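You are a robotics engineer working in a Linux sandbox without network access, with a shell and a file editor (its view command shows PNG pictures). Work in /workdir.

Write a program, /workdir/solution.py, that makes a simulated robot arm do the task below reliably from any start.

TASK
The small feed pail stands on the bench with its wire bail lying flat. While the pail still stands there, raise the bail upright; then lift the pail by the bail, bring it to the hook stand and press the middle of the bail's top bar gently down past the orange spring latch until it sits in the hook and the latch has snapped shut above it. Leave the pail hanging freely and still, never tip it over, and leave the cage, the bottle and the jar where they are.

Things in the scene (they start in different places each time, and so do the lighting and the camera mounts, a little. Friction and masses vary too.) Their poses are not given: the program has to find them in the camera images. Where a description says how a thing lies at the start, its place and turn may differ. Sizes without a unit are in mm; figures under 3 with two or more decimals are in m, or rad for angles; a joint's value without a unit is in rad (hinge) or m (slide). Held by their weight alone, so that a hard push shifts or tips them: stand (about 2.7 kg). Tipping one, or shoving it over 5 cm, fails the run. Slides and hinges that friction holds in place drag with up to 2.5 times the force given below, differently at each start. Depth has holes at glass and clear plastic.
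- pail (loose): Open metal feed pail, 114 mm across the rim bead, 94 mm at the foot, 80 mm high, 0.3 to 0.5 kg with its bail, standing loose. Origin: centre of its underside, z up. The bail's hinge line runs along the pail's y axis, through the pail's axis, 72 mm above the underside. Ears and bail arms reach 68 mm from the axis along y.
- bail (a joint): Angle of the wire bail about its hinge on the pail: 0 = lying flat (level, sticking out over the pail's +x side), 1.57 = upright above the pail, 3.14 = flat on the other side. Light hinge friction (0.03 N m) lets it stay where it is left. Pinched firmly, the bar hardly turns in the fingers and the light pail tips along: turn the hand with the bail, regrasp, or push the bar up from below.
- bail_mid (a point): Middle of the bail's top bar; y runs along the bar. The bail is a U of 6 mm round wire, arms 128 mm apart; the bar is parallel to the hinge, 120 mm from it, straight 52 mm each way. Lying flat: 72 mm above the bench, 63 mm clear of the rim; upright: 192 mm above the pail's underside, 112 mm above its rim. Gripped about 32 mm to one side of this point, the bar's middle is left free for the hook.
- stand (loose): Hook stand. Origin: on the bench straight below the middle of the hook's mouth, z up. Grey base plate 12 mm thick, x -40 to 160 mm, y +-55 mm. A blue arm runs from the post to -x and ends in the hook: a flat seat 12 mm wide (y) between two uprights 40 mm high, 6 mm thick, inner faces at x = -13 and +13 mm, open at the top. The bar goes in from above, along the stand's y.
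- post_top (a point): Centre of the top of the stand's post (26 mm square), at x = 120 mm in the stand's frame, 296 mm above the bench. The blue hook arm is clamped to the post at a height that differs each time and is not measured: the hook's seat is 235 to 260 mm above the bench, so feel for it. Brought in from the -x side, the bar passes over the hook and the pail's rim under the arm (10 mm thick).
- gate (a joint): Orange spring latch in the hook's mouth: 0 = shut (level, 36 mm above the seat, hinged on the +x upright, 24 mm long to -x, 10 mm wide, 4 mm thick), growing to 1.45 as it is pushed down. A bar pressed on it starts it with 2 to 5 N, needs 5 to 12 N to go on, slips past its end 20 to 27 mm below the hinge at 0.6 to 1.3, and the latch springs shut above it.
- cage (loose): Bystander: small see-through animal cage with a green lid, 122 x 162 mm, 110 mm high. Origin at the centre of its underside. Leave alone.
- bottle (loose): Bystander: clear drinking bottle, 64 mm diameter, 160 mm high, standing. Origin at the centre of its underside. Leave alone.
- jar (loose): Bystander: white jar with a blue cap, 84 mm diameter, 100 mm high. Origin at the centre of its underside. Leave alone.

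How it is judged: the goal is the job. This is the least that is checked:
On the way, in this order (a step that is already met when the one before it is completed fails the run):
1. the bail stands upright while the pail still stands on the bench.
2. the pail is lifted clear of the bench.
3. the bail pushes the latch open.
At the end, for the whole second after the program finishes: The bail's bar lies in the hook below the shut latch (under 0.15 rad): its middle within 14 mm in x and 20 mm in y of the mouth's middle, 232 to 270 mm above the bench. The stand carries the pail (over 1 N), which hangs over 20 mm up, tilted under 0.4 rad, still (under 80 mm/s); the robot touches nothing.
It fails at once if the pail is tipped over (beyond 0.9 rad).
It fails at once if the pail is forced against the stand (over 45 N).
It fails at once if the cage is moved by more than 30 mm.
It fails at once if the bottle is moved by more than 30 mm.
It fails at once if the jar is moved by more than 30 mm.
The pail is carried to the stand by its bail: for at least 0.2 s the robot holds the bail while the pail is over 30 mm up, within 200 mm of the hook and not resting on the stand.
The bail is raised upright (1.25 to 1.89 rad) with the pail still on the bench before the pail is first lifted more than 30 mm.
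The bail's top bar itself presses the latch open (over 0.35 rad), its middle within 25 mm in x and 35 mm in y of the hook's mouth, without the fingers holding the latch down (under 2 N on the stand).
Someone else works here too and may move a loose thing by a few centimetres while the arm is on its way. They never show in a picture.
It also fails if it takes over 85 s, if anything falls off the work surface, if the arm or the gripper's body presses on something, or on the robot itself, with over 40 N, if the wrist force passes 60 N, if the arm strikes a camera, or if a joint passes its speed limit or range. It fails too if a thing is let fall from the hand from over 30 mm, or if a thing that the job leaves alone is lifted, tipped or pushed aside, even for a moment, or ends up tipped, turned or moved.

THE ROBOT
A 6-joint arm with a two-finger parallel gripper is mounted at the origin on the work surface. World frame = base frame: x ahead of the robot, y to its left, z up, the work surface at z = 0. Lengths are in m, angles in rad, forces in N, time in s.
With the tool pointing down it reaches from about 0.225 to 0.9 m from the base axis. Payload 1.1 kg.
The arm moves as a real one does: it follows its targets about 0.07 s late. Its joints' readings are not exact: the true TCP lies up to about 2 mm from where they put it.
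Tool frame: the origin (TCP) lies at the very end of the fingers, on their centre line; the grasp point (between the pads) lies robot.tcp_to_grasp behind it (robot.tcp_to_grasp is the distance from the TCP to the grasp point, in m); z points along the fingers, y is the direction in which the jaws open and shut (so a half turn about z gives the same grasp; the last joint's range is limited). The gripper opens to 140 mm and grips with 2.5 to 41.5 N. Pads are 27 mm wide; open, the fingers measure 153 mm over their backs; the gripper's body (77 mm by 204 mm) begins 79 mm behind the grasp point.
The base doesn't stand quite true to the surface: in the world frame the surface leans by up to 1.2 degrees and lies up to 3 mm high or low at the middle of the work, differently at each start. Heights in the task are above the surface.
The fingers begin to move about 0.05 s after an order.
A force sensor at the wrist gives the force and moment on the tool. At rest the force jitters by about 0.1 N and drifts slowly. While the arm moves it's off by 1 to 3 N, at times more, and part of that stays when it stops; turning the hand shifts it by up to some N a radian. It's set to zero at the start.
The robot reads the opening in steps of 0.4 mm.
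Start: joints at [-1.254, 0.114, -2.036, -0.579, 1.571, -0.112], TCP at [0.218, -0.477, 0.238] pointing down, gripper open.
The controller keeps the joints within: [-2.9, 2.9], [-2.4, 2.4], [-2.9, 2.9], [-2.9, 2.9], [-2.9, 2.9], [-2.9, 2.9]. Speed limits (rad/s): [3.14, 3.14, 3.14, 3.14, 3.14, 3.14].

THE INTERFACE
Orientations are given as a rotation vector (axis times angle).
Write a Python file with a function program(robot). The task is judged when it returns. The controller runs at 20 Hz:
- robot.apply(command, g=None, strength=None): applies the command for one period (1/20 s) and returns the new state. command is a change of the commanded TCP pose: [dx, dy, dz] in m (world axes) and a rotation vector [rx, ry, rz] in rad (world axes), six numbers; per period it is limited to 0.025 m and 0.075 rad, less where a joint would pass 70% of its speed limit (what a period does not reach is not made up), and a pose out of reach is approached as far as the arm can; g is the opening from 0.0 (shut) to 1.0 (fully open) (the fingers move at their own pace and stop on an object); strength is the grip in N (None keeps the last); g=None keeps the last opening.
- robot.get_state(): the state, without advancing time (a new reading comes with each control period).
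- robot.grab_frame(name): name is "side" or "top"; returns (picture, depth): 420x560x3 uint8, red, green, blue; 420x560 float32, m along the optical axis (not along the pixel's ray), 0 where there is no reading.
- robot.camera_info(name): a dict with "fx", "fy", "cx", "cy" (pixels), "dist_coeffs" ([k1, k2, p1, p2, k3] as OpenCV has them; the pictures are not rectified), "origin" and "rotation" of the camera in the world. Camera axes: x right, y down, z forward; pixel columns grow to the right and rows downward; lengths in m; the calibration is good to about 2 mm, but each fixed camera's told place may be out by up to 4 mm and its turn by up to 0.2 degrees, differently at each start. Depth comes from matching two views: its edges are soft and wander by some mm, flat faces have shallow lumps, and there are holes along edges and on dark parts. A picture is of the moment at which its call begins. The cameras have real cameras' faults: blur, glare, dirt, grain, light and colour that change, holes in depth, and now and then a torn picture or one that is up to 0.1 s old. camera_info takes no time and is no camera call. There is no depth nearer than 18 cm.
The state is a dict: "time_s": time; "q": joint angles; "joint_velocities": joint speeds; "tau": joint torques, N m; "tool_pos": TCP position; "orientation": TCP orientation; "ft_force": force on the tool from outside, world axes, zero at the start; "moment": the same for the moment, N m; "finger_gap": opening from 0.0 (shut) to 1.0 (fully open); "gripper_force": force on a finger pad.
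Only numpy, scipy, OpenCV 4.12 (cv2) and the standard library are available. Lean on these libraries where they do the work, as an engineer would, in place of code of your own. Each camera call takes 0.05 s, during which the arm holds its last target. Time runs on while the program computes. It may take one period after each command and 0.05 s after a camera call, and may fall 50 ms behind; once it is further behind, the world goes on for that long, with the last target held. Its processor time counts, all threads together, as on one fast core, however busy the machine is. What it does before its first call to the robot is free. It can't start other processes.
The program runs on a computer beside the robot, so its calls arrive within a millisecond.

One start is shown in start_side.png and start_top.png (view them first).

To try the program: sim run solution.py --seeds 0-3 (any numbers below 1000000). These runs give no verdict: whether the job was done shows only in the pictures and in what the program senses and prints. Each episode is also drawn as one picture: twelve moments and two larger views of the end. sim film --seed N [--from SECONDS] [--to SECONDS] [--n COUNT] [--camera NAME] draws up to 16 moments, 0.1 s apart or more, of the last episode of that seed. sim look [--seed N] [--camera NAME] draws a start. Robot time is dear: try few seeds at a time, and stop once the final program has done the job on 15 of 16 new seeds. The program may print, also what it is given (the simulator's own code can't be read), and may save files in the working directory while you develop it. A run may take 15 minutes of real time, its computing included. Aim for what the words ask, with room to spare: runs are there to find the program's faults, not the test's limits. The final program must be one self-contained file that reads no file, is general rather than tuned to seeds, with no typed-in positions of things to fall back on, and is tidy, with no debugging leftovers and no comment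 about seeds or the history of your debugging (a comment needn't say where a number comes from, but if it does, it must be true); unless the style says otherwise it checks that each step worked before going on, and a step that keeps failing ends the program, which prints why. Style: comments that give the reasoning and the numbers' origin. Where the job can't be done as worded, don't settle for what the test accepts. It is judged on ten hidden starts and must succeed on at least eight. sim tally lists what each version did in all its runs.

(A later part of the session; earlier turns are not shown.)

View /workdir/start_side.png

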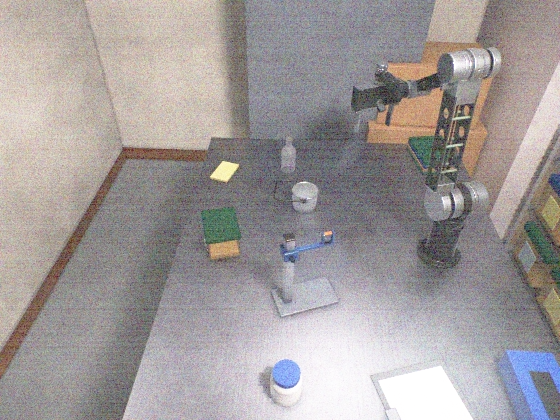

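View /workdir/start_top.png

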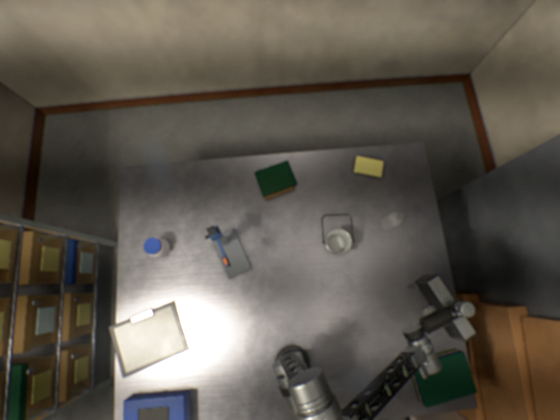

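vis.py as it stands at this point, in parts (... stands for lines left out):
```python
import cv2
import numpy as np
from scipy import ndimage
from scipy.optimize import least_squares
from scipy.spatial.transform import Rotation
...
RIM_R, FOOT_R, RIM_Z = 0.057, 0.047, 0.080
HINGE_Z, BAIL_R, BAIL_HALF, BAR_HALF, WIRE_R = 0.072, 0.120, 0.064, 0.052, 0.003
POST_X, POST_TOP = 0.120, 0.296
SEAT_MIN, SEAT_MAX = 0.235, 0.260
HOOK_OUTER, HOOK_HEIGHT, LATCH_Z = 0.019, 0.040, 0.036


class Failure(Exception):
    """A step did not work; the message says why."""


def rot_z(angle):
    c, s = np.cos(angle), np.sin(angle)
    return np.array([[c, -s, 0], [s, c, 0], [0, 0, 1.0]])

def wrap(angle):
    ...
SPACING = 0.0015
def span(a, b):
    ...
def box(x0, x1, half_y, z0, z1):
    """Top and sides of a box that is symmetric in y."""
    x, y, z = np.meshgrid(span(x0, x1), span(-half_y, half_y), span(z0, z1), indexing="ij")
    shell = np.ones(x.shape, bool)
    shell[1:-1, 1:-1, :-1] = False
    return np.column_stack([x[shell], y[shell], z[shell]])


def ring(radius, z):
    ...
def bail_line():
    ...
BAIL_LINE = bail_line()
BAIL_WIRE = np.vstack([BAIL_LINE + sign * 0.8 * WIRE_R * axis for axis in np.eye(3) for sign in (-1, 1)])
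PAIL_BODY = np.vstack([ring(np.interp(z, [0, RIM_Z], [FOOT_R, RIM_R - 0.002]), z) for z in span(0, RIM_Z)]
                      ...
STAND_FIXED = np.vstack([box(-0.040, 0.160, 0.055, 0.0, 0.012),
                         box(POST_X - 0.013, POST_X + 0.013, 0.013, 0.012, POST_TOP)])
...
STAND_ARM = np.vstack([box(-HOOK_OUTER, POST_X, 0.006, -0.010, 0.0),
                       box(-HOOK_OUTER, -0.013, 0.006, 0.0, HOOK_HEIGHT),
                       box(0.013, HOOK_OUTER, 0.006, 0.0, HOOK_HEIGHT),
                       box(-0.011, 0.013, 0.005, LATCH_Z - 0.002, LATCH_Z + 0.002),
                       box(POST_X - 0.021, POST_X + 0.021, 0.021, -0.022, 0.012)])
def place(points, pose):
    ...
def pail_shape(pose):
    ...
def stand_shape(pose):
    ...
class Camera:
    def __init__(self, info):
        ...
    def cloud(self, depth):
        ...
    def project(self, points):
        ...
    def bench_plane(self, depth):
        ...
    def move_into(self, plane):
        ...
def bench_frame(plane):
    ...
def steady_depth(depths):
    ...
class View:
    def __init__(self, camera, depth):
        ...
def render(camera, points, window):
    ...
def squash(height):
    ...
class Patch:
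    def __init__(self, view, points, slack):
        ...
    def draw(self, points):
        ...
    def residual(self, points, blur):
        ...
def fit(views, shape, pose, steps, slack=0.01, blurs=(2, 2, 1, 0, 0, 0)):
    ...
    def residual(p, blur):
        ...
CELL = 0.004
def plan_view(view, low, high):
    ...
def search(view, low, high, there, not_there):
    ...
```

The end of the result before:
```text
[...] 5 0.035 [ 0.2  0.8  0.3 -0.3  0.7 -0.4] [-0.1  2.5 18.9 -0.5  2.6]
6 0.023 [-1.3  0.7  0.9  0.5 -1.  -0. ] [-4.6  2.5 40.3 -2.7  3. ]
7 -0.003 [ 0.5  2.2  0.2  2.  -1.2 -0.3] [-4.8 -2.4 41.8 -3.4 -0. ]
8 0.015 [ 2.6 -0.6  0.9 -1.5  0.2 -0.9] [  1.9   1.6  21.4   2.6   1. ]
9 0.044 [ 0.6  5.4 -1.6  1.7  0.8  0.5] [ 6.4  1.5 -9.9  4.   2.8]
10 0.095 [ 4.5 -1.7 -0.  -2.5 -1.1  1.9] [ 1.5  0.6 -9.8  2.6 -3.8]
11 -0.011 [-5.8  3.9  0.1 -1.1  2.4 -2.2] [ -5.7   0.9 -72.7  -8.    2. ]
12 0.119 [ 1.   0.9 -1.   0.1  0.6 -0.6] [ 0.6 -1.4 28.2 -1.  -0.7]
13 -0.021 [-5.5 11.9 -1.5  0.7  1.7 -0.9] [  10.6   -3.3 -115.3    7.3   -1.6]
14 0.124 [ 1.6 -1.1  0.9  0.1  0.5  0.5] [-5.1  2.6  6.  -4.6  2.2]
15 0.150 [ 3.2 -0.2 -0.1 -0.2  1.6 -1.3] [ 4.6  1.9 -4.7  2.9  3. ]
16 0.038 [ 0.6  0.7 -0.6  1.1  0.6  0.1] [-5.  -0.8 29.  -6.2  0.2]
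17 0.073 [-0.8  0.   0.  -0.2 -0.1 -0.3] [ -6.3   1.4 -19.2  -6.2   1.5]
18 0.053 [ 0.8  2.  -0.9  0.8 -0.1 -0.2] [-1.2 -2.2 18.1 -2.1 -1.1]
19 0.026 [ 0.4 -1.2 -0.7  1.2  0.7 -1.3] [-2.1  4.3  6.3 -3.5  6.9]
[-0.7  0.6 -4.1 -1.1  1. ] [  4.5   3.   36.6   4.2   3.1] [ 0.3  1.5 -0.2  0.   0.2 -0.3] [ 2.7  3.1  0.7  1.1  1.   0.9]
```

```bash
cd /workdir; cat > solution.py <<'E'
"""Raise a feed pail's bail, carry the pail by it and clip it into the latched hook.

Method
  * Pail and stand are found by drawing their known shapes into the two depth pictures and
    shifting them until the drawings agree with what is seen. Exposure varies too much for colour
    to do this; colour only sharpens the estimate of the thin, dark bail.
  * The bail is raised in a pinch so light that the bar turns between the pads. The hand then lets
    go, checks the result and takes a firm grip beside the bar's middle.
  * The cameras are good to a few mm, about as much as the hook's mouth forgives, so the hook is
    then located by touching it with the bar, and latch and seat are recognised by force.
  * Someone may move things, so each is looked at again just before the hand goes to it.

Units are m, rad, N and s. All poses are in the bench frame: the world frame, tilted and lifted so
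that the bench is z = 0. Sizes are from the task sheet unless a comment says otherwise.
"""
import cv2
import numpy as np
from scipy import ndimage
from scipy.optimize import least_squares, minimize
from scipy.spatial import cKDTree
from scipy.spatial.transform import Rotation

cv2.setNumThreads(1)

PERIOD = 0.05
UP = np.array([0.0, 0.0, 1.0])

RIM_R, FOOT_R, RIM_Z = 0.057, 0.047, 0.080
HINGE_Z, BAIL_R, BAIL_HALF, BAR_HALF, WIRE_R = 0.072, 0.120, 0.064, 0.052, 0.003
POST_X, POST_TOP = 0.120, 0.296
SEAT_MIN, SEAT_MAX = 0.235, 0.260
HOOK_INNER, HOOK_OUTER, HOOK_HEIGHT, LATCH_Z = 0.013, 0.019, 0.040, 0.036
FULL_OPENING, WRIST_LIMIT = 0.140, 2.9

GRIP_OFFSET = 0.032     # along the bar: leaves 12 mm between the 27 mm pads and the 12 mm hook
LIGHT_GRIP, FIRM_GRIP = 2.5, 41.5       # the two ends of the gripper's range
OPENING = 0.044         # 19 mm free on each side of the wire, and far from the rim 63 mm away
TRAVEL_Z = 0.38         # fingertips 70 mm over the post; a carried pail 28 mm over the bottle
ENTRY_Z = 0.318         # for any seat height: bar 15 mm over the hook, rim 19 mm under its arm
WAIT_X = -0.11          # in the stand's frame: the bail is still 9 cm short of the hook
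MIN_REACH = 0.27        # the arm's inner limit is 0.225
ATTEMPTS = 3


class Failure(Exception):
    """A step did not work; the message says why."""


def rot_z(angle):
    c, s = np.cos(angle), np.sin(angle)
    return np.array([[c, -s, 0], [s, c, 0], [0, 0, 1.0]])


def wrap(angle):
    return (angle + np.pi) % (2 * np.pi) - np.pi


def place(points, pose):
    """From a thing's own frame to the bench frame; pose starts with x, y, yaw."""
    return np.asarray(points) @ rot_z(pose[2]).T + [pose[0], pose[1], 0]


def unplace(points, pose):
    return (np.asarray(points) - [pose[0], pose[1], 0]) @ rot_z(pose[2])


# ------------------------------------------------------------------ shapes, as surface points

SPACING = 0.0015        # half a pixel or less, so that drawn surfaces have no gaps


def span(a, b):
    return np.linspace(a, b, int(np.ceil(abs(b - a) / SPACING)) + 1)


def box(x0, x1, half_y, z0=0.0, z1=0.0):
    """Top and sides of a box that is symmetric in y."""
    x, y, z = np.meshgrid(span(x0, x1), span(-half_y, half_y), span(z0, z1), indexing="ij")
    shell = np.ones(x.shape, bool)
    shell[1:-1, 1:-1, :-1] = False
    return np.column_stack([x[shell], y[shell], z[shell]])


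def ring(radius, z=0.0, start=-np.pi, end=np.pi):
    a = span(start * radius, end * radius) / radius
    return np.column_stack([radius * np.cos(a), radius * np.sin(a), np.full(a.size, z)])


def bail_line():
    """Centre line of the flat bail, from the middle of its hinge."""
    bend = BAIL_R - (BAIL_HALF - BAR_HALF)
    corners = np.array([[0, -BAIL_HALF, 0], [bend, -BAIL_HALF, 0], [BAIL_R, -BAR_HALF, 0],
                        [BAIL_R, BAR_HALF, 0], [bend, BAIL_HALF, 0], [0, BAIL_HALF, 0]])
    return np.vstack([np.linspace(a, b, int(np.linalg.norm(b - a) / SPACING))
                      for a, b in zip(corners, corners[1:])])


BAIL_LINE = bail_line()
BAIL_WIRE = np.vstack([BAIL_LINE + side * WIRE_R * axis for axis in np.eye(3) for side in (-0.8, 0.8)])
PAIL_BODY = np.vstack([ring(np.interp(z, [0, RIM_Z], [FOOT_R, RIM_R - 0.002]), z) for z in span(0, RIM_Z)]
                      + [ring(r, RIM_Z) for r in span(RIM_R - 0.004, RIM_R)]
                      + [ring(r, 0.003) for r in span(0.001, FOOT_R)])
STAND_FIXED = np.vstack([box(-0.040, 0.160, 0.055, 0.0, 0.012),
                         box(POST_X - 0.013, POST_X + 0.013, 0.013, 0.012, POST_TOP)])
# Arm, uprights, latch and clamp, with heights from the seat. The clamp is sized from the pictures.
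STAND_ARM = np.vstack([box(-HOOK_OUTER, POST_X, 0.006, -0.010, 0.0),
                       box(-HOOK_OUTER, -HOOK_INNER, 0.006, 0.0, HOOK_HEIGHT),
                       box(HOOK_INNER, HOOK_OUTER, 0.006, 0.0, HOOK_HEIGHT),
                       box(-0.011, HOOK_INNER, 0.005, LATCH_Z - 0.002, LATCH_Z + 0.002),
                       box(POST_X - 0.021, POST_X + 0.021, 0.021, -0.022, 0.012)])


def on_bail(points, pail):
    """Points given on the flat bail, for pail = (x, y, yaw, bail angle, height of the underside)."""
    c, s = np.cos(pail[3]), np.sin(pail[3])
    swung = np.asarray(points) @ np.array([[c, 0, s], [0, 1, 0], [-s, 0, c]])
    return place(swung, pail) + (HINGE_Z + pail[4]) * UP


def bar_point(pail, along=0.0, angle=None):
    """The point `along` the bar from its middle, optionally at another bail angle."""
    return on_bail([BAIL_R, along, 0], [*pail[:3], pail[3] if angle is None else angle, pail[4]])


def pail_shape(pail):
    return np.vstack([place(PAIL_BODY, pail) + pail[4] * UP, on_bail(BAIL_WIRE, pail)])


def stand_shape(stand):
    """stand = (x, y, yaw, height of the seat)."""
    return place(np.vstack([STAND_FIXED, STAND_ARM + stand[3] * UP]), stand)


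# ------------------------------------------------------------------ cameras

class Camera:
    def __init__(self, info):
        self.matrix = np.array([[info["fx"], 0, info["cx"]], [0, info["fy"], info["cy"]], [0, 0, 1]])
        self.distortion = np.asarray(info["dist_coeffs"], float)
        self.origin = np.array(info["origin"], float)
        self.axes = Rotation.from_rotvec(info["rotation"]).as_matrix()
        pixels = np.dstack(np.meshgrid(np.arange(560.0), np.arange(420.0)))
        ideal = cv2.undistortPoints(pixels.reshape(-1, 1, 2), self.matrix, self.distortion)
        self.rays = np.dstack([ideal.reshape(420, 560, 2), np.ones((420, 560))])

    def cloud(self, depth):
        return self.origin + (self.rays * depth[..., None]) @ self.axes.T

    def project(self, points):
        """Pixel columns and rows. (cv2.projectPoints also works out derivatives: too slow here.)"""
        x, y, z = ((points - self.origin) @ self.axes).T
        x, y = x / z, y / z
        r2 = x * x + y * y
        k1, k2, p1, p2, k3 = self.distortion
        radial = 1 + r2 * (k1 + r2 * (k2 + r2 * k3))
        u = x * radial + 2 * p1 * x * y + p2 * (r2 + 2 * x * x)
        v = y * radial + 2 * p2 * x * y + p1 * (r2 + 2 * y * y)
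        return u * self.matrix[0, 0] + self.matrix[0, 2], v * self.matrix[1, 1] + self.matrix[1, 2]

    def level(self, depth):
        """Fit the bench as z = a x + b y + c, move this camera into that frame, return (a, b, c).

        Each camera uses its own plane, so that its errors in height and tilt drop out.
        """
        p = self.cloud(depth)[::3, ::3].reshape(-1, 3)
        p = p[(abs(p[:, 2]) < 0.03) & (p[:, 0] > 0.15) & (np.hypot(p[:, 0], p[:, 1]) < 0.85)]
        rows = np.column_stack([p[:, :2], np.ones(len(p))])
        plane = least_squares(lambda w: rows @ w - p[:, 2], np.zeros(3), jac=lambda w: rows,
                              loss="cauchy", f_scale=0.003).x
        tilt, origin = bench_frame(plane)
        self.origin = tilt.inv().apply(self.origin - origin)
        self.axes = tilt.inv().as_matrix() @ self.axes
        return plane


def bench_frame(plane):
    return Rotation.from_rotvec([plane[1], -plane[0], 0.0]), plane[2] * UP


def steady_depth(depths):
    """Per-pixel median of the readings there are; 0 where no frame has one."""
    stack = np.sort(np.array(depths), axis=0)
    n, count = len(stack), np.maximum((stack > 0).sum(axis=0), 1)
    middle = np.array([n - count + (count - 1) // 2, n - count + count // 2])
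    return np.take_along_axis(stack, middle, 0).mean(axis=0)


class View:
    """What one camera sees at one time: points, heights above the bench and dark lines."""

    def __init__(self, camera, depth, pictures):
        self.camera = camera
        self.valid = depth > 0
        self.points = camera.cloud(depth)
        self.height = np.where(self.valid, np.maximum(self.points[..., 2], -0.005), 0).astype(np.float32)
        # The logarithm takes out the exposure; the two blurs pick out lines about 2 pixels wide.
        grey = np.mean([cv2.cvtColor(p, cv2.COLOR_RGB2GRAY) for p in pictures], axis=0, dtype=np.float32)
        grey = np.log(grey + 10)
        self.lines = np.tanh((cv2.GaussianBlur(grey, (0, 0), 2.2) - cv2.GaussianBlur(grey, (0, 0), 0.8)) / 0.15)


class Eyes:
    def __init__(self, robot):
        self.robot = robot
        self.cameras = {name: Camera(robot.camera_info(name)) for name in ("top", "side")}

    def grab(self, name):
        """Four frames, to average out grain and outvote a torn picture."""
        pictures, depths = zip(*[self.robot.grab_frame(name) for _ in range(4)])
        return steady_depth(depths), pictures

    def find_bench(self):
        """The bench frame as (rotation, origin) in the world."""
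        plane = np.mean([camera.level(self.grab(name)[0]) for name, camera in self.cameras.items()], axis=0)
        # Each camera's bench height scatters by 4 mm (measured), while the true one is within
        # 3 mm of zero in the middle of the work, about 0.5 m ahead: believe 40 % of what is seen.
        plane[2] -= 0.6 * (plane @ [0.5, 0, 1])
        return bench_frame(plane)

    def look(self):
        """The views, the top camera's first."""
        return [View(camera, *self.grab(name)) for name, camera in self.cameras.items()]


# ------------------------------------------------------------------ fitting shapes to the views

def squash(height):
    """Compress heights, so that a 12 mm plate still counts beside a 300 mm post."""
    return np.arcsinh(height / 0.04)


class Patch:
    """The part of a view round one thing, less the depth holes and whatever else is in the way."""
    FINE = 3    # drawing points per pixel

    def __init__(self, view, points, slack):
        self.camera = view.camera
        u, v = self.camera.project(points)
        pad = 6 + slack * self.camera.matrix[0, 0] / np.linalg.norm(points[0] - self.camera.origin)
        self.u0, u1 = np.clip([u.min() - pad, u.max() + pad], [0, 8], [552, 560]).astype(int)
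        self.v0, v1 = np.clip([v.min() - pad, v.max() + pad], [0, 8], [412, 420]).astype(int)
        crop = np.s_[self.v0:v1, self.u0:u1]
        p, valid = view.points[crop], view.valid[crop]
        # Foreign: raised, yet not near the thing. Thin streaks of that are the thing's own soft edges.
        raised = valid & (p[..., 2] > 0.02)
        foreign = np.zeros(valid.shape, np.uint8)
        distance, _ = cKDTree(points[::15]).query(p[raised], distance_upper_bound=0.02 + slack)
        foreign[raised] = np.isinf(distance) | (p[raised][:, 2] > points[:, 2].max() + 0.015)
        foreign = cv2.morphologyEx(foreign, cv2.MORPH_OPEN, np.ones((3, 3), np.uint8))
        self.clear = cv2.dilate(foreign, np.ones((7, 7), np.uint8)) == 0
        self.usable = valid & self.clear
        self.seen = squash(view.height[crop])

    def draw(self, points):
        """The heights this camera would see, fattened and softened as its depth is."""
        h, w = self.seen.shape
        u, v = self.camera.project(points)
        col = np.clip((u - self.u0 + 0.5) * self.FINE, 0, w * self.FINE - 1).astype(int)
        row = np.clip((v - self.v0 + 0.5) * self.FINE, 0, h * self.FINE - 1).astype(int)
        image = np.zeros(h * w * self.FINE ** 2, np.float32)
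        # Both cameras look down, so on any ray the highest point is the one seen.
        np.maximum.at(image, row * (w * self.FINE) + col, points[:, 2].astype(np.float32))
        image = cv2.dilate(image.reshape(h * self.FINE, -1), np.ones((3, 3), np.uint8))
        return squash(cv2.GaussianBlur(cv2.resize(image, (w, h), interpolation=cv2.INTER_AREA), (0, 0), 0.9))

    def residual(self, points, blur):
        error = (self.draw(points) - self.seen) * self.usable
        return (cv2.GaussianBlur(error, (0, 0), blur) if blur else error).ravel()


def fit(views, shape, pose, steps, slack=0.01):
    """Refine a pose that is out by up to `slack`. Entries whose step is 0 are held.

    Robust Gauss-Newton, written out because the drawing is not smooth: it needs differences over
    about half a pixel (`steps`) and a blur that shrinks from round to round.
    """
    pose = np.array(pose, float)
    patches = [Patch(view, shape(pose), slack) for view in views]
    moves = np.diag(steps)[np.array(steps) > 0]

    def residual(p, blur):
        points = shape(p)
        return np.concatenate([patch.residual(points, blur) for patch in patches])

    for blur in (6, 6, 4, 4, 3) if slack > 0.02 else (2, 2, 1, 0, 0):
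        r = residual(pose, blur)
        jac = np.column_stack([(residual(pose + m, blur) - residual(pose - m, blur)) / 2 for m in moves])
        weighted = jac.T / (1 + (r / 0.5) ** 2)
        change = np.linalg.solve(weighted @ jac + 0.01 * np.eye(len(moves)), weighted @ r)
        pose -= change / max(1, abs(change).max() / 10) @ moves
    return pose


def agreement(views, points):
    """How much of the drawn thing the views bear out: 1 is perfect, 0 is as good as bare bench."""
    error = total = 0.0
    for view in views:
        patch = Patch(view, points, 0.01)
        drawn = patch.draw(points)
        covered = patch.usable & (drawn > 0.1)
        error += ((drawn - patch.seen)[covered] ** 2).sum()
        total += (drawn[covered] ** 2).sum()
    return 1 - error / total if total > 50 else 0.0


def search(view, low, high, filled, empty):
    """Rough (x, y, yaw) of an outline in the plan of everything between two heights."""
    cell, half = 0.004, 40
    p = view.points[view.valid & (view.height > low) & (view.height < high)]
    plan = np.histogram2d(p[:, 0], p[:, 1], [200, 350], [[0.15, 0.95], [-0.7, 0.7]])[0] > 0
    plan = cv2.GaussianBlur(cv2.dilate(plan.astype(np.float32), np.ones((2, 2), np.uint8)), (0, 0), 1.0)
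    found = []
    for yaw in np.radians(np.arange(-180, 180, 10)):
        kernel = np.zeros((2 * half + 1, 2 * half + 1), np.float32)
        for points, sign in ((filled, 1), (empty, -1)):
            cells = np.round(points @ rot_z(yaw).T / cell).astype(int) + half
            np.add.at(kernel, (cells[:, 0], cells[:, 1]), sign / len(points))
        _, score, _, (j, i) = cv2.minMaxLoc(cv2.filter2D(plan, -1, kernel, borderType=cv2.BORDER_CONSTANT))
        found.append((score, [0.15 + i * cell, -0.7 + j * cell, yaw]))
    return max(found)[1]


PAIL_STEPS = [0.002, 0.002, 0.02, 0.02, 0]
STAND_STEPS = [0.002, 0.002, 0.02, 0.002]
AGREED = 0.7


def sharpen_bail(views, pail):
    """Lay the wire on the dark lines of the colour pictures, whose edges do not wander as depth's do.

    Yaw and bail angle are shared. Each camera gets a position of its own, as their calibrations
    differ by some mm, and the two are averaged as far as each sees the wire.
    """
    line = BAIL_LINE[::3]
    own, maps, shares = [], [], []
    for view in views:
        patch = Patch(view, pail_shape(pail), 0.01)
        lines = np.zeros_like(view.lines)
        crop = np.s_[patch.v0:patch.v0 + patch.seen.shape[0], patch.u0:patch.u0 + patch.seen.shape[1]]
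        lines[crop] = view.lines[crop] * patch.clear
        u, v = view.camera.project(on_bail(line, pail))
        share = ndimage.map_coordinates(patch.clear, [v - patch.v0, u - patch.u0], order=0).mean()
        maps.append(lines)
        shares.append(share ** 2 + 1e-3)
        own.append(fit([view], pail_shape, pail, PAIL_STEPS[:3] + [0, 0])[:2] if share > 0.7 else pail[:2])

    def poses(x):   # x is in units of 10 mrad and 1 mm
        return [[*(xy + 0.001 * shift), *(pail[2:4] + 0.01 * x[:2]), pail[4]]
                for xy, shift in zip(own, x[2:].reshape(-1, 2))]

    def cost(x):
        darkness = sum(ndimage.map_coordinates(lines, view.camera.project(on_bail(line, pose))[::-1], order=1).mean()
                       for view, lines, pose in zip(views, maps, poses(x)))
        # The pull towards the depth fit decides where glare has wiped the wire out.
        return 0.002 * x[2:] @ x[2:] + 0.0003 * x[:2] @ x[:2] - darkness

    best = minimize(cost, np.zeros(6), method="L-BFGS-B", options={"eps": 0.05, "maxiter": 30}).x
    return np.average(poses(best), axis=0, weights=shares)


def refind(views, shape, pose, steps, name):
    """Follow a thing that may have been moved by a few cm since it was seen at `pose`."""
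    near = fit(views, shape, pose, steps)
    score = agreement(views, shape(near))
    if score < AGREED or np.linalg.norm(near[:2] - pose[:2]) > 0.008:
        rough = fit(views, shape, near, steps[:2] + [0] * (len(steps) - 2), slack=0.05)
        far = fit(views, shape, fit(views, shape, rough, steps), steps)
        far_score = agreement(views, shape(far))
        if far_score > score:
            near, score = far, far_score
    note("refind", name, near, score)
    if score < AGREED:
        raise Failure(f"the {name} cannot be made out (agreement {score:.2f})")
    return near


def find_pail(views):
    """Search the bench for the pail. A ring with a hollow middle tells it from the jar."""
    around = ring(0.075, start=2.0, end=2 * np.pi - 2.0)
    guess = search(views[0], 0.02, 0.1, np.vstack([ring(0.054), BAIL_LINE]),
                   np.vstack([ring(0.02), box(0.075, 0.1, 0.04)[::4], around]))
    return sharpen_bail(views, refind(views, pail_shape, np.r_[guess, 0.07, 0], PAIL_STEPS, "pail"))


def find_stand(views):
    """Search the bench for the stand: from above, a thin arm with a knob at one end."""
    beside = [box(-0.03, 0.08, 0.003) + [0, y, 0] for y in (-0.022, 0.022)]
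    ends = [ring(0.035, start=np.pi / 2, end=3 * np.pi / 2),
            ring(0.038, start=-np.pi / 2, end=np.pi / 2) + [POST_X, 0, 0]]
    guess = search(views[0], 0.2, 0.32, np.vstack([box(-0.017, POST_X, 0.003), box(0.102, 0.138, 0.018)]),
                   np.vstack(beside + ends))
    return refind(views, stand_shape, np.r_[guess, (SEAT_MIN + SEAT_MAX) / 2], STAND_STEPS, "stand")


# ------------------------------------------------------------------ the arm

def hand(yaw, lean=0.0):
    """Fingers down, the pads' width (tool x) along `yaw`, then leant about that direction."""
    return Rotation.from_euler("xz", [np.pi + lean, yaw])


class Arm:
    """Moves the grasp point in the bench frame. `pos`, `yaw` and `lean` are the commanded pose."""

    def __init__(self, robot, tilt, origin):
        self.robot, self.tilt, self.origin = robot, tilt, origin
        self.state = robot.get_state()
        self.adopt_measured_pose()

    def adopt_measured_pose(self):
        self.sent_pos = np.array(self.state["tool_pos"])
        self.sent_rot = Rotation.from_rotvec(self.state["orientation"])
        self.pos = self.where()
        roll, _, yaw = (self.tilt.inv() * self.sent_rot).as_euler("xyz")
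        # Yaw is counted as q1 - q6 (which it equals with the hand down), so that it has no jump.
        turns = self.state["q"][0] - self.state["q"][5]
        self.yaw, self.lean = turns + wrap(yaw - turns), wrap(roll - np.pi)

    def where(self):
        back = Rotation.from_rotvec(self.state["orientation"]).apply(self.robot.tcp_to_grasp * UP)
        return self.tilt.inv().apply(self.state["tool_pos"] - back - self.origin)

    def force(self):
        return self.tilt.inv().apply(self.state["ft_force"])

    def gap(self):
        return self.state["finger_gap"] * FULL_OPENING

    def step(self, pos, yaw=None, lean=None, **grip):
        self.pos = np.array(pos, float)
        self.yaw = self.yaw if yaw is None else yaw
        self.lean = self.lean if lean is None else lean
        rot = self.tilt * hand(self.yaw, self.lean)
        tcp = self.tilt.apply(self.pos) + self.origin + rot.apply(self.robot.tcp_to_grasp * UP)
        command = np.r_[tcp - self.sent_pos, (rot * self.sent_rot.inv()).as_rotvec()]
        self.state = self.robot.apply(command, **grip)
        self.sent_pos, self.sent_rot = tcp, rot

    def wait(self, seconds):
        """Hold still. Returns the mean force and moment over that time."""
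        readings = []
        for _ in range(round(seconds / PERIOD)):
            self.step(self.pos)
            readings.append([self.force(), self.tilt.inv().apply(self.state["moment"])])
        return np.mean(readings, axis=0)

    def set_fingers(self, opening, strength):
        self.step(self.pos, g=opening / FULL_OPENING, strength=strength)

    def grip(self, opening, strength):
        """Order the fingers and wait until they have stopped."""
        self.set_fingers(opening, strength)
        self.wait(0.15)
        for _ in range(25):
            before = self.gap()
            self.wait(0.1)
            if abs(self.gap() - before) < 0.0003:
                return

    def move(self, goal, yaw=None, lean=None, speed=0.25, guard=12.0):
        """Go straight to `goal`, starting and stopping smoothly; stop if the force changes by `guard`."""
        start = np.r_[self.pos, self.yaw, self.lean]
        end = np.r_[goal, self.yaw if yaw is None else yaw, self.lean if lean is None else lean]
        distance, turn = np.linalg.norm((end - start)[:3]), abs(end - start)[3:].max()
        # A cosine ramp peaks at pi/2 times its mean speed. Turning stays under the controller's
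        # 1.5 rad/s, and the root term keeps the acceleration at 0.8 m/s2.
        seconds = max(np.pi / 2 * distance / speed, np.pi / 2 * turn / 1.2, 2.5 * np.sqrt(distance), 0.1)
        count = int(np.ceil(seconds / PERIOD))
        resting, trail = self.force(), [start]
        for i in range(1, count + 1):
            trail.append(start + (end - start) * (1 - np.cos(np.pi * i / count)) / 2)
            self.step(trail[-1][:3], *trail[-1][3:])
            if np.linalg.norm(self.force() - resting) > guard:
                for pose in trail[-2:-8:-1]:
                    self.step(pose[:3], *pose[3:])
                raise Failure("the hand met something on its way")

    def travel(self, goal, yaw=None, lean=None, speed=0.3):
        """A long move in free air, with a check: the controller drops what a period cannot reach."""
        yaw, lean = self.yaw if yaw is None else yaw, self.lean if lean is None else lean
        for _ in range(ATTEMPTS):
            self.move(goal, yaw, lean, speed)
            self.wait(0.2)
            turn = (self.sent_rot * Rotation.from_rotvec(self.state["orientation"]).inv()).magnitude()
            if np.linalg.norm(self.where() - goal) < 0.003 and turn < 0.015:
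                return
            note("resync", self.where() - goal, turn)
            self.wait(0.2)
            self.adopt_measured_pose()
        raise Failure("the arm cannot reach the pose it needs")


def wrist_angle(point, yaw):
    """The last joint's angle, q1 - yaw, to within the 0.2 rad that the arm's side offset makes."""
    return np.arctan2(point[1], point[0]) - np.arcsin(0.059 / np.hypot(point[0], point[1])) - yaw


def note(*a):
    pass


# ------------------------------------------------------------------ the job

class Job:
    def __init__(self, robot):
        self.eyes = Eyes(robot)
        self.arm = Arm(robot, *self.eyes.find_bench())
        self.home, self.home_yaw = self.arm.pos, self.arm.yaw
        self.pail = self.stand = self.obstacles = None

    def survey(self):
        views = self.eyes.look()
        self.pail, self.stand = find_pail(views), find_stand(views)
        note("survey", self.pail, self.stand)

    def bar_yaw(self):
        """Of the two hand turns that fit the bar, the one nearer the middle of the wrist's range."""
        straight = wrist_angle(self.pail, 0.0)
        return straight + wrap(2 * (self.pail[2] + np.pi / 2 - straight)) / 2

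    def holding_bar(self):
        return 0.003 < self.arm.gap() < 0.010

    def raise_bail(self):
        arm = self.arm
        arm.set_fingers(OPENING, FIRM_GRIP)
        arm.move([*arm.pos[:2], TRAVEL_Z])
        arm.travel([*bar_point(self.pail)[:2], TRAVEL_Z], self.bar_yaw())
        views = self.eyes.look()
        note("high", sharpen_bail(views, refind(views, pail_shape, self.pail, PAIL_STEPS, "pail")))
        arm.travel(bar_point(self.pail) + 0.07 * UP)
        views = self.eyes.look()
        seen = sharpen_bail(views, refind(views, pail_shape, self.pail, PAIL_STEPS, "pail"))
        note("hover", seen)
        if np.linalg.norm(bar_point(seen) - bar_point(self.pail)) > 0.008:
            self.pail = seen
            arm.move(bar_point(self.pail) + 0.07 * UP, self.bar_yaw())
        arm.move(bar_point(self.pail), speed=0.08, guard=4.0)
        note("pinch")
        arm.grip(0.0, LIGHT_GRIP)
        if not self.holding_bar():
            raise Failure("the fingers closed without the bar between them")
        note("arc")
        for share in (1 - np.cos(np.linspace(0, np.pi, 90))) / 2:
            arm.step(bar_point(self.pail, angle=self.pail[3] + share * (np.pi / 2 - self.pail[3])))
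        arm.wait(0.3)
        note("let go")
        arm.grip(OPENING, LIGHT_GRIP)
        self.pail[3] = np.pi / 2
        views = self.eyes.look()
        seen = sharpen_bail(views, refind(views, pail_shape, self.pail, PAIL_STEPS, "pail"))
        note("raised", seen)

    def run(self):
        self.survey()
        self.raise_bail()


def program(robot):
    try:
        Job(robot).run()
    except Failure as why:
        print(f"Stopped: {why}.")
E
cat > devtail.py <<'E'

import pickle as _p
_program=program; _L=[];_N=[];_F=[];_R=[None]
np.set_printoptions(precision=4,suppress=True,linewidth=170)
def note(*a):
    t=_R[0].get_state()['time_s'];_N.append((t,a));print('%.1f'%t,*[round(float(x),4) if isinstance(x,(float,np.floating)) else x for x in a])
class _Proxy:
    def __init__(s,r): s.r=r; s.tcp_to_grasp=r.tcp_to_grasp; s.get_state=r.get_state; s.camera_info=r.camera_info
    def apply(s,c,**k):
        st=s.r.apply(c,**k);_L.append(st);return st
    def grab_frame(s,n):
        f=s.r.grab_frame(n);_F.append((s.r.get_state()['time_s'],n,f));return f
def program(robot):
    _R[0]=robot
    try:_program(_Proxy(robot))
    finally:
        I={n:robot.camera_info(n) for n in('top','side')};tag='%d'%(abs(I['top']['origin'][0])*1e6);print('tag',tag)
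        _p.dump((_L,_N,_F,I),open('data/run_%s.pk'%tag,'wb'))
E
cat > go.sh <<'E'
cat solution.py devtail.py > dev.py; sim run dev.py --seeds $1 | tee out.txt
grep -E '^seed [0-9]+:|^    tag' out.txt | awk '/^seed/{s=$2} /tag/{sub(":","",s); system("mv data/run_"$2".pk data/r"s".pk")}'
E
cat > pl.py <<'E'
import pickle,sys,numpy as np
np.set_printoptions(precision=2,suppress=True,linewidth=170,sign=' ')
L,N,F,I=pickle.load(open('data/r%s.pk'%sys.argv[1],'rb'));a,b,k=map(float,sys.argv[2:5])
for s in [s for s in L if a<=s['time_s']<=b][::int(k)]: print('%.2f'%s['time_s'],s['tool_pos']*1000,s['ft_force'],s['moment']*100,'%.1f %.1f'%(s['finger_gap']*140,s['gripper_force']))
E
bash go.sh 0-3
```

```text
seed 0: ran (17.1 s, 1.5 s of it while the program computed)
  peaks (forces smoothed over 0.04 s; joint_speed as a share of its limit): {'wrist_N': 1.66, 'joint_speed': 0.23}
  printed:
    1.3 refind pail [ 0.5305 -0.2462  0.0727 -0.0346  0.    ] 0.942
    1.7 refind stand [0.4902 0.1668 0.1962 0.2512] 0.9687
    1.7 survey [ 0.53   -0.2476  0.108  -0.0044  0.    ] [0.4902 0.1668 0.1962 0.2512]
    6.0 refind pail [ 0.5296 -0.2472  0.0888 -0.0256  0.    ] 0.9438
    6.0 high [ 0.5277 -0.2477  0.1187 -0.0027  0.    ]
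    8.0 refind pail [ 0.5278 -0.2477  0.1006 -0.018   0.    ] 0.9507
    8.1 hover [ 0.5264 -0.2478  0.1047 -0.0074  0.    ]
    9.4 pinch
    9.8 arc
    14.7 let go
    15.6 refind pail [ 0.5295 -0.248   0.1318  1.525   0.    ] 0.939
    15.8 raised [ 0.528  -0.2452  0.1111  1.5738  0.    ]
    tag 348467
seed 1: ran (18.99 s, 1.94 s of it while the program computed)
  peaks (forces smoothed over 0.04 s; joint_speed as a share of its limit): {'wrist_N': 2.03, 'joint_speed': 0.26}
  printed:
    1.2 refind pail [0.5075 0.1199 1.674  0.0757 0.    ] 0.9188
    1.9 refind stand [ 0.5608 -0.1479 -0.0824  0.2534] 0.9698
    1.9 survey [0.5071 0.1209 1.675  0.08   0.    ] [ 0.5608 -0.1479 -0.0824  0.2534]
    7.7 refind pail [0.5075 0.1199 1.663  0.1266 0.    ] 0.9224
    7.8 high [0.5084 0.1186 1.6747 0.0878 0.    ]
    9.7 refind pail [0.5059 0.1207 1.6603 0.1018 0.    ] 0.925
    9.8 hover [0.5068 0.1206 1.6625 0.0925 0.    ]
    11.2 pinch
    11.6 arc
    16.4 let go
    17.6 refind pail [0.512  0.0786 1.6565 1.1918 0.    ] 0.925
    17.7 raised [0.5113 0.0772 1.6729 1.1874 0.    ]
    tag 354899
seed 2: ran (16.64 s, 1.64 s of it while the program computed)
  peaks (forces smoothed over 0.04 s; joint_speed as a share of its limit): {'wrist_N': 1.46, 'joint_speed': 0.44}; upsets: ['pail was moved 19 mm at 5.9 s']
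  printed:
    1.1 refind pail [ 0.5971 -0.3766  2.7837  0.0087  0.    ] 0.9163
    1.5 refind stand [ 0.439   0.3328 -0.3328  0.2521] 0.9737
    1.5 survey [ 0.5972 -0.3788  2.732   0.0259  0.    ] [ 0.439   0.3328 -0.3328  0.2521]
    4.7 refind pail [ 0.5969 -0.3784  2.7591 -0.0195  0.    ] 0.9082
    4.9 high [ 0.5973 -0.3759  2.7224  0.0695  0.    ]
    7.0 refind pail [ 0.6128 -0.3875  2.7102  0.0368  0.    ] 0.9005
    7.1 hover [ 0.6151 -0.383   2.7209  0.0696  0.    ]
    8.9 pinch
    9.3 arc
    14.1 let go
    15.3 refind pail [ 0.6415 -0.4007  2.7279  1.3392  0.    ] 0.9047
    15.3 raised [ 0.6411 -0.4006  2.682   1.3256  0.    ]
    tag 338006
seed 3: ran (19.17 s, 1.77 s of it while the program computed)
  peaks (forces smoothed over 0.04 s; joint_speed as a share of its limit): {'wrist_N': 1.9, 'joint_speed': 0.23}; upsets: ['pail was moved 25 mm at 7.9 s']
  printed:
    1.2 refind pail [0.5624 0.0703 1.273  0.1481 0.    ] 0.9338
    1.6 refind stand [ 0.4367 -0.3414 -0.2851  0.2433] 0.9485
    1.6 survey [0.5617 0.0704 1.2832 0.1817 0.    ] [ 0.4367 -0.3414 -0.2851  0.2433]
    7.2 refind pail [0.5623 0.0713 1.287  0.1614 0.    ] 0.9472
    7.3 high [0.5622 0.0713 1.2953 0.1855 0.    ]
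    9.4 refind pail [0.5498 0.0937 1.3025 0.1773 0.    ] 0.9595
    9.4 hover [0.5501 0.0937 1.3126 0.1949 0.    ]
    11.3 pinch
    11.7 arc
    16.5 let go
    17.7 refind pail [0.5425 0.0446 1.3402 1.1825 0.    ] 0.9626
    17.9 raised [0.5424 0.0451 1.3448 1.188  0.    ]
    tag 329692
seed 0 drawn, picture: /workdir/pics/film_25_0.png
seed 1 drawn, picture: /workdir/pics/film_25_1.png
seed 2 drawn, picture: /workdir/pics/film_25_2.png
seed 3 drawn, picture: /workdir/pics/film_25_3.png
4 run
```

```bash
cd /workdir; python3 pl.py 1 11 17 3; echo; python3 pl.py 0 9.3 15 4; sim film --seed 1 --from 11 --to 17.5 --n 12
```

View /workdir/pics/film_25_2.png

```text
11.03 [ 495.88  239.7    74.44] [ 0.07  0.52  0.2 ] [ 0.58 -1.81  0.34] 43.9 0.0
11.18 [ 495.84  239.73   70.97] [ 0.19  0.57 -0.07] [ 1.37 -1.97  1.75] 43.9 0.0
11.33 [ 495.95  239.78   70.75] [ 0.16  0.57  0.08] [ 0.54 -2.34  1.05] 30.4 0.0
11.48 [ 495.79  240.07   70.72] [ 0.21  0.82  0.06] [13.73 -5.83  4.92] 5.8 2.5
11.63 [ 495.8   240.07   70.72] [ 0.38  1.07  0.03] [ 9.63 -5.01  4.51] 5.8 2.5
11.78 [ 495.81  240.06   70.72] [ 0.4   0.9  -0.18] [10.6  -4.76  3.9 ] 5.8 2.5
11.93 [ 495.57  239.9    71.41] [ 0.61  1.04 -0.69] [14.69 -6.91  5.06] 5.8 2.5
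12.08 [ 495.14  239.63   73.45] [ 0.7   0.72 -1.22] [ 8.6  -9.85  4.73] 5.8 2.5
12.23 [ 495.23  239.41   76.64] [ 0.16  0.82 -0.9 ] [ 3.09 -7.79  4.93] 5.8 2.5
12.38 [ 495.85  238.93   80.95] [ 0.33  1.17 -1.02] [16.23 -5.38  3.45] 5.8 2.5
12.53 [ 496.27  237.89   85.85] [ 0.15  1.35 -0.64] [19.79 -3.91  4.5 ] 5.8 2.5
12.68 [ 496.64  236.4    91.42] [ 0.19  1.46 -0.5 ] [19.05 -3.98  3.76] 5.8 2.5
12.83 [ 496.95  234.52   97.59] [ 0.32  1.45 -0.72] [20.11 -3.86  3.42] 5.8 2.5
12.98 [ 497.36  232.16  104.36] [ 0.49  1.1  -0.58] [18.65 -4.08  2.68] 5.8 2.5
13.13 [ 497.81  229.14  111.49] [ 0.32  1.79 -0.14] [19.61 -3.58  1.92] 5.8 2.5
13.28 [ 498.32  225.45  118.91] [ 0.55  1.91 -0.58] [19.32 -2.93  2.73] 5.8 2.5
13.43 [ 498.94  220.94  126.36] [ 0.01  1.54 -0.55] [20.16 -1.41  1.69] 5.8 2.5
13.58 [ 499.64  215.72  133.78] [-0.37  1.41 -0.51] [22.1  -1.61  1.51] 5.8 2.5
13.73 [ 500.41  209.83  140.94] [ 0.18  1.65 -0.43] [19.86 -0.44  2.75] 5.8 2.5
13.88 [ 501.21  203.3   147.7 ] [ 0.4   1.21 -0.26] [20.71 -0.34  0.68] 5.8 2.5
14.03 [ 502.08  196.25  153.97] [ 0.23  1.55 -0.34] [ 20.71   0.64   1.49] 5.8 2.5
14.18 [ 502.97  188.79  159.59] [ 0.9   1.36  0.46] [22.74 -0.73  0.57] 5.8 2.5
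14.33 [ 503.9   181.06  164.53] [-0.1   1.39  0.08] [21.56 -0.53  2.05] 5.8 2.5
14.48 [ 504.8   173.26  168.72] [-0.21  2.06 -0.34] [ 22.86   0.2    0.96] 5.8 2.5
14.63 [ 505.74  165.56  172.24] [ 0.25  1.68  0.03] [ 22.93   1.03   0.89] 5.8 2.5
14.78 [ 506.84  158.1   175.21] [ 0.15  1.37  0.25] [ 22.26   3.58   1.  ] 5.8 2.5
14.93 [ 508.02  151.05  177.65] [-0.26  1.71  0.63] [ 22.91   5.07   0.55] 5.8 2.5
15.08 [ 508.56  144.43  179.01] [ 0.28  1.49  0.87] [26.4  -0.87  1.24] 5.8 2.5
15.23 [ 508.81  138.38  179.67] [-0.09  1.77  0.44] [24.47 -0.1   1.62] 5.8 2.5
15.38 [ 509.25  133.16  180.21] [ 0.43  1.39  0.8 ] [25.56  0.55 -0.37] 5.8 2.5
15.53 [ 509.67  128.82  180.57] [ 0.03  1.85  0.6 ] [ 25.15   0.02   0.86] 5.8 2.5
15.68 [ 510.01  125.32  180.71] [-0.01  1.88  0.41] [ 25.04   0.56   1.07] 5.8 2.5
15.83 [ 510.25  122.78  180.73] [ 0.09  1.72  0.64] [ 26.55   0.03   0.37] 5.8 2.5
15.98 [ 510.41  121.23  180.76] [ 0.    1.72  0.7 ] [25.05 -0.06  0.78] 5.8 2.5
16.13 [ 510.48  120.67  180.76] [-0.16  1.8   0.68] [26.45 -0.52  0.53] 5.8 2.5
16.28 [ 510.48  120.66  180.77] [-0.01  1.59  0.58] [ 25.34   0.3    0.32] 5.8 2.5
16.43 [ 510.47  120.64  180.75] [-0.05  1.74  0.77] [24.3   0.96 -0.24] 5.8 2.5
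16.58 [ 510.27  120.19  180.52] [ 0.11  0.6  -0.07] [ 0.71 -1.58  0.91] 29.6 0.0
16.73 [ 510.28  120.21  180.51] [ 0.15  0.59  0.11] [ 1.1  -2.68  1.38] 43.5 0.0
16.88 [ 510.28  120.3   180.52] [ 0.13  0.48 -0.06] [ 0.82 -2.67  0.55] 43.9 0.0

9.30 [ 649.44 -235.65   60.64] [ 0.18 -0.2  -0.18] [-1.58  0.48  0.94] 43.9 0.0
9.50 [ 649.48 -235.59   56.88] [ 0.05 -0.08 -0.23] [-0.94 -0.47 -0.47] 43.9 0.0
9.70 [ 649.55 -235.64   56.93] [ 0.16 -0.13  0.14] [-1.6  -0.57  0.31] 9.6 0.0
9.90 [ 649.51 -235.54   56.86] [ 0.18  0.03 -0.26] [-0.54 -1.11 -1.44] 5.8 2.5
10.10 [ 649.51 -235.51   56.87] [ 0.29 -0.23 -0.34] [-1.76 -3.54 -1.79] 5.8 2.5
10.30 [ 649.21 -235.37   58.86] [ 0.9  -0.21 -0.4 ] [ -0.87 -14.6   -0.4 ] 5.8 2.5
10.50 [ 648.88 -235.27   63.08] [ 0.01 -0.16 -0.42] [-4.63  4.76  0.07] 5.8 2.5
10.70 [ 648.72 -235.25   69.13] [-0.01 -0.28 -0.47] [-1.96 10.37  0.33] 5.8 2.5
10.90 [ 648.16 -235.25   76.8 ] [-0.14 -0.13 -0.77] [-0.58 10.67 -0.89] 5.8 2.5
11.10 [ 646.81 -236.23   86.05] [-0.41 -0.35 -0.97] [ 1.89 10.39 -1.74] 5.8 2.5
11.30 [ 644.24 -237.     96.18] [-0.01 -0.16 -0.47] [ 3.79 -1.57 -3.11] 5.8 2.5
11.50 [ 639.99 -237.53  106.61] [ 0.66  0.07 -1.19] [  2.94 -11.09  -2.12] 5.8 2.5
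11.70 [ 634.36 -238.16  117.33] [ 0.78 -0.16 -0.17] [  3.53 -15.45  -1.99] 5.8 2.5
11.90 [ 627.37 -238.99  128.  ] [ 1.31 -0.04 -0.21] [  4.36 -16.39  -2.17] 5.8 2.5
12.10 [ 619.06 -240.02  138.22] [ 1.03  0.18 -0.28] [  5.52 -16.56  -1.12] 5.8 2.5
12.30 [ 609.64 -241.18  147.57] [ 0.81  0.52 -0.07] [  5.91 -16.34  -1.99] 5.8 2.5
12.50 [ 599.39 -242.44  155.77] [ 1.08  0.73  0.33] [  7.61 -17.49  -2.15] 5.8 2.5
12.70 [ 588.67 -243.71  162.59] [ 1.    0.04  0.54] [  8.3  -17.08  -2.59] 5.8 2.5
12.90 [ 577.97 -244.95  168.01] [ 1.05  0.52  0.83] [  9.16 -19.2   -2.12] 5.8 2.5
13.10 [ 567.51 -246.18  171.99] [ 1.16  0.68  0.93] [  5.63 -17.35  -1.87] 5.8 2.5
13.30 [ 557.49 -247.28  174.39] [ 1.18 -0.36  0.67] [ -3.89 -15.18  -1.02] 5.8 2.5
13.50 [ 548.92 -248.17  175.85] [ 0.6  -0.11  0.54] [ -5.11 -13.14  -1.19] 5.8 2.5
13.70 [ 541.9  -248.92  176.83] [ 0.82 -0.4   0.2 ] [ -7.28 -10.24  -0.43] 5.8 2.5
13.90 [ 536.46 -249.52  177.3 ] [ 0.45 -0.54  0.25] [ -8.85 -10.05  -1.11] 5.8 2.5
14.10 [ 532.72 -249.92  177.5 ] [ 0.47 -0.33  0.23] [-10.56 -10.23  -1.98] 5.8 2.5
14.30 [ 530.79 -250.13  177.55] [ 0.72 -0.34 -0.29] [ -9.45 -10.59  -1.13] 5.8 2.5
14.50 [ 530.5  -250.17  177.56] [ 0.61 -0.36 -0.46] [-9.33 -9.1  -1.49] 5.8 2.5
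14.70 [ 530.51 -250.15  177.56] [ 0.65 -0.58 -0.3 ] [-9.38 -8.66 -1.49] 5.8 2.5
14.90 [ 530.49 -250.15  177.6 ] [ 0.11 -0.13  0.06] [-2.38 -0.03 -0.07] 38.5 0.0
picture: /workdir/pics/part_0_1.png
```

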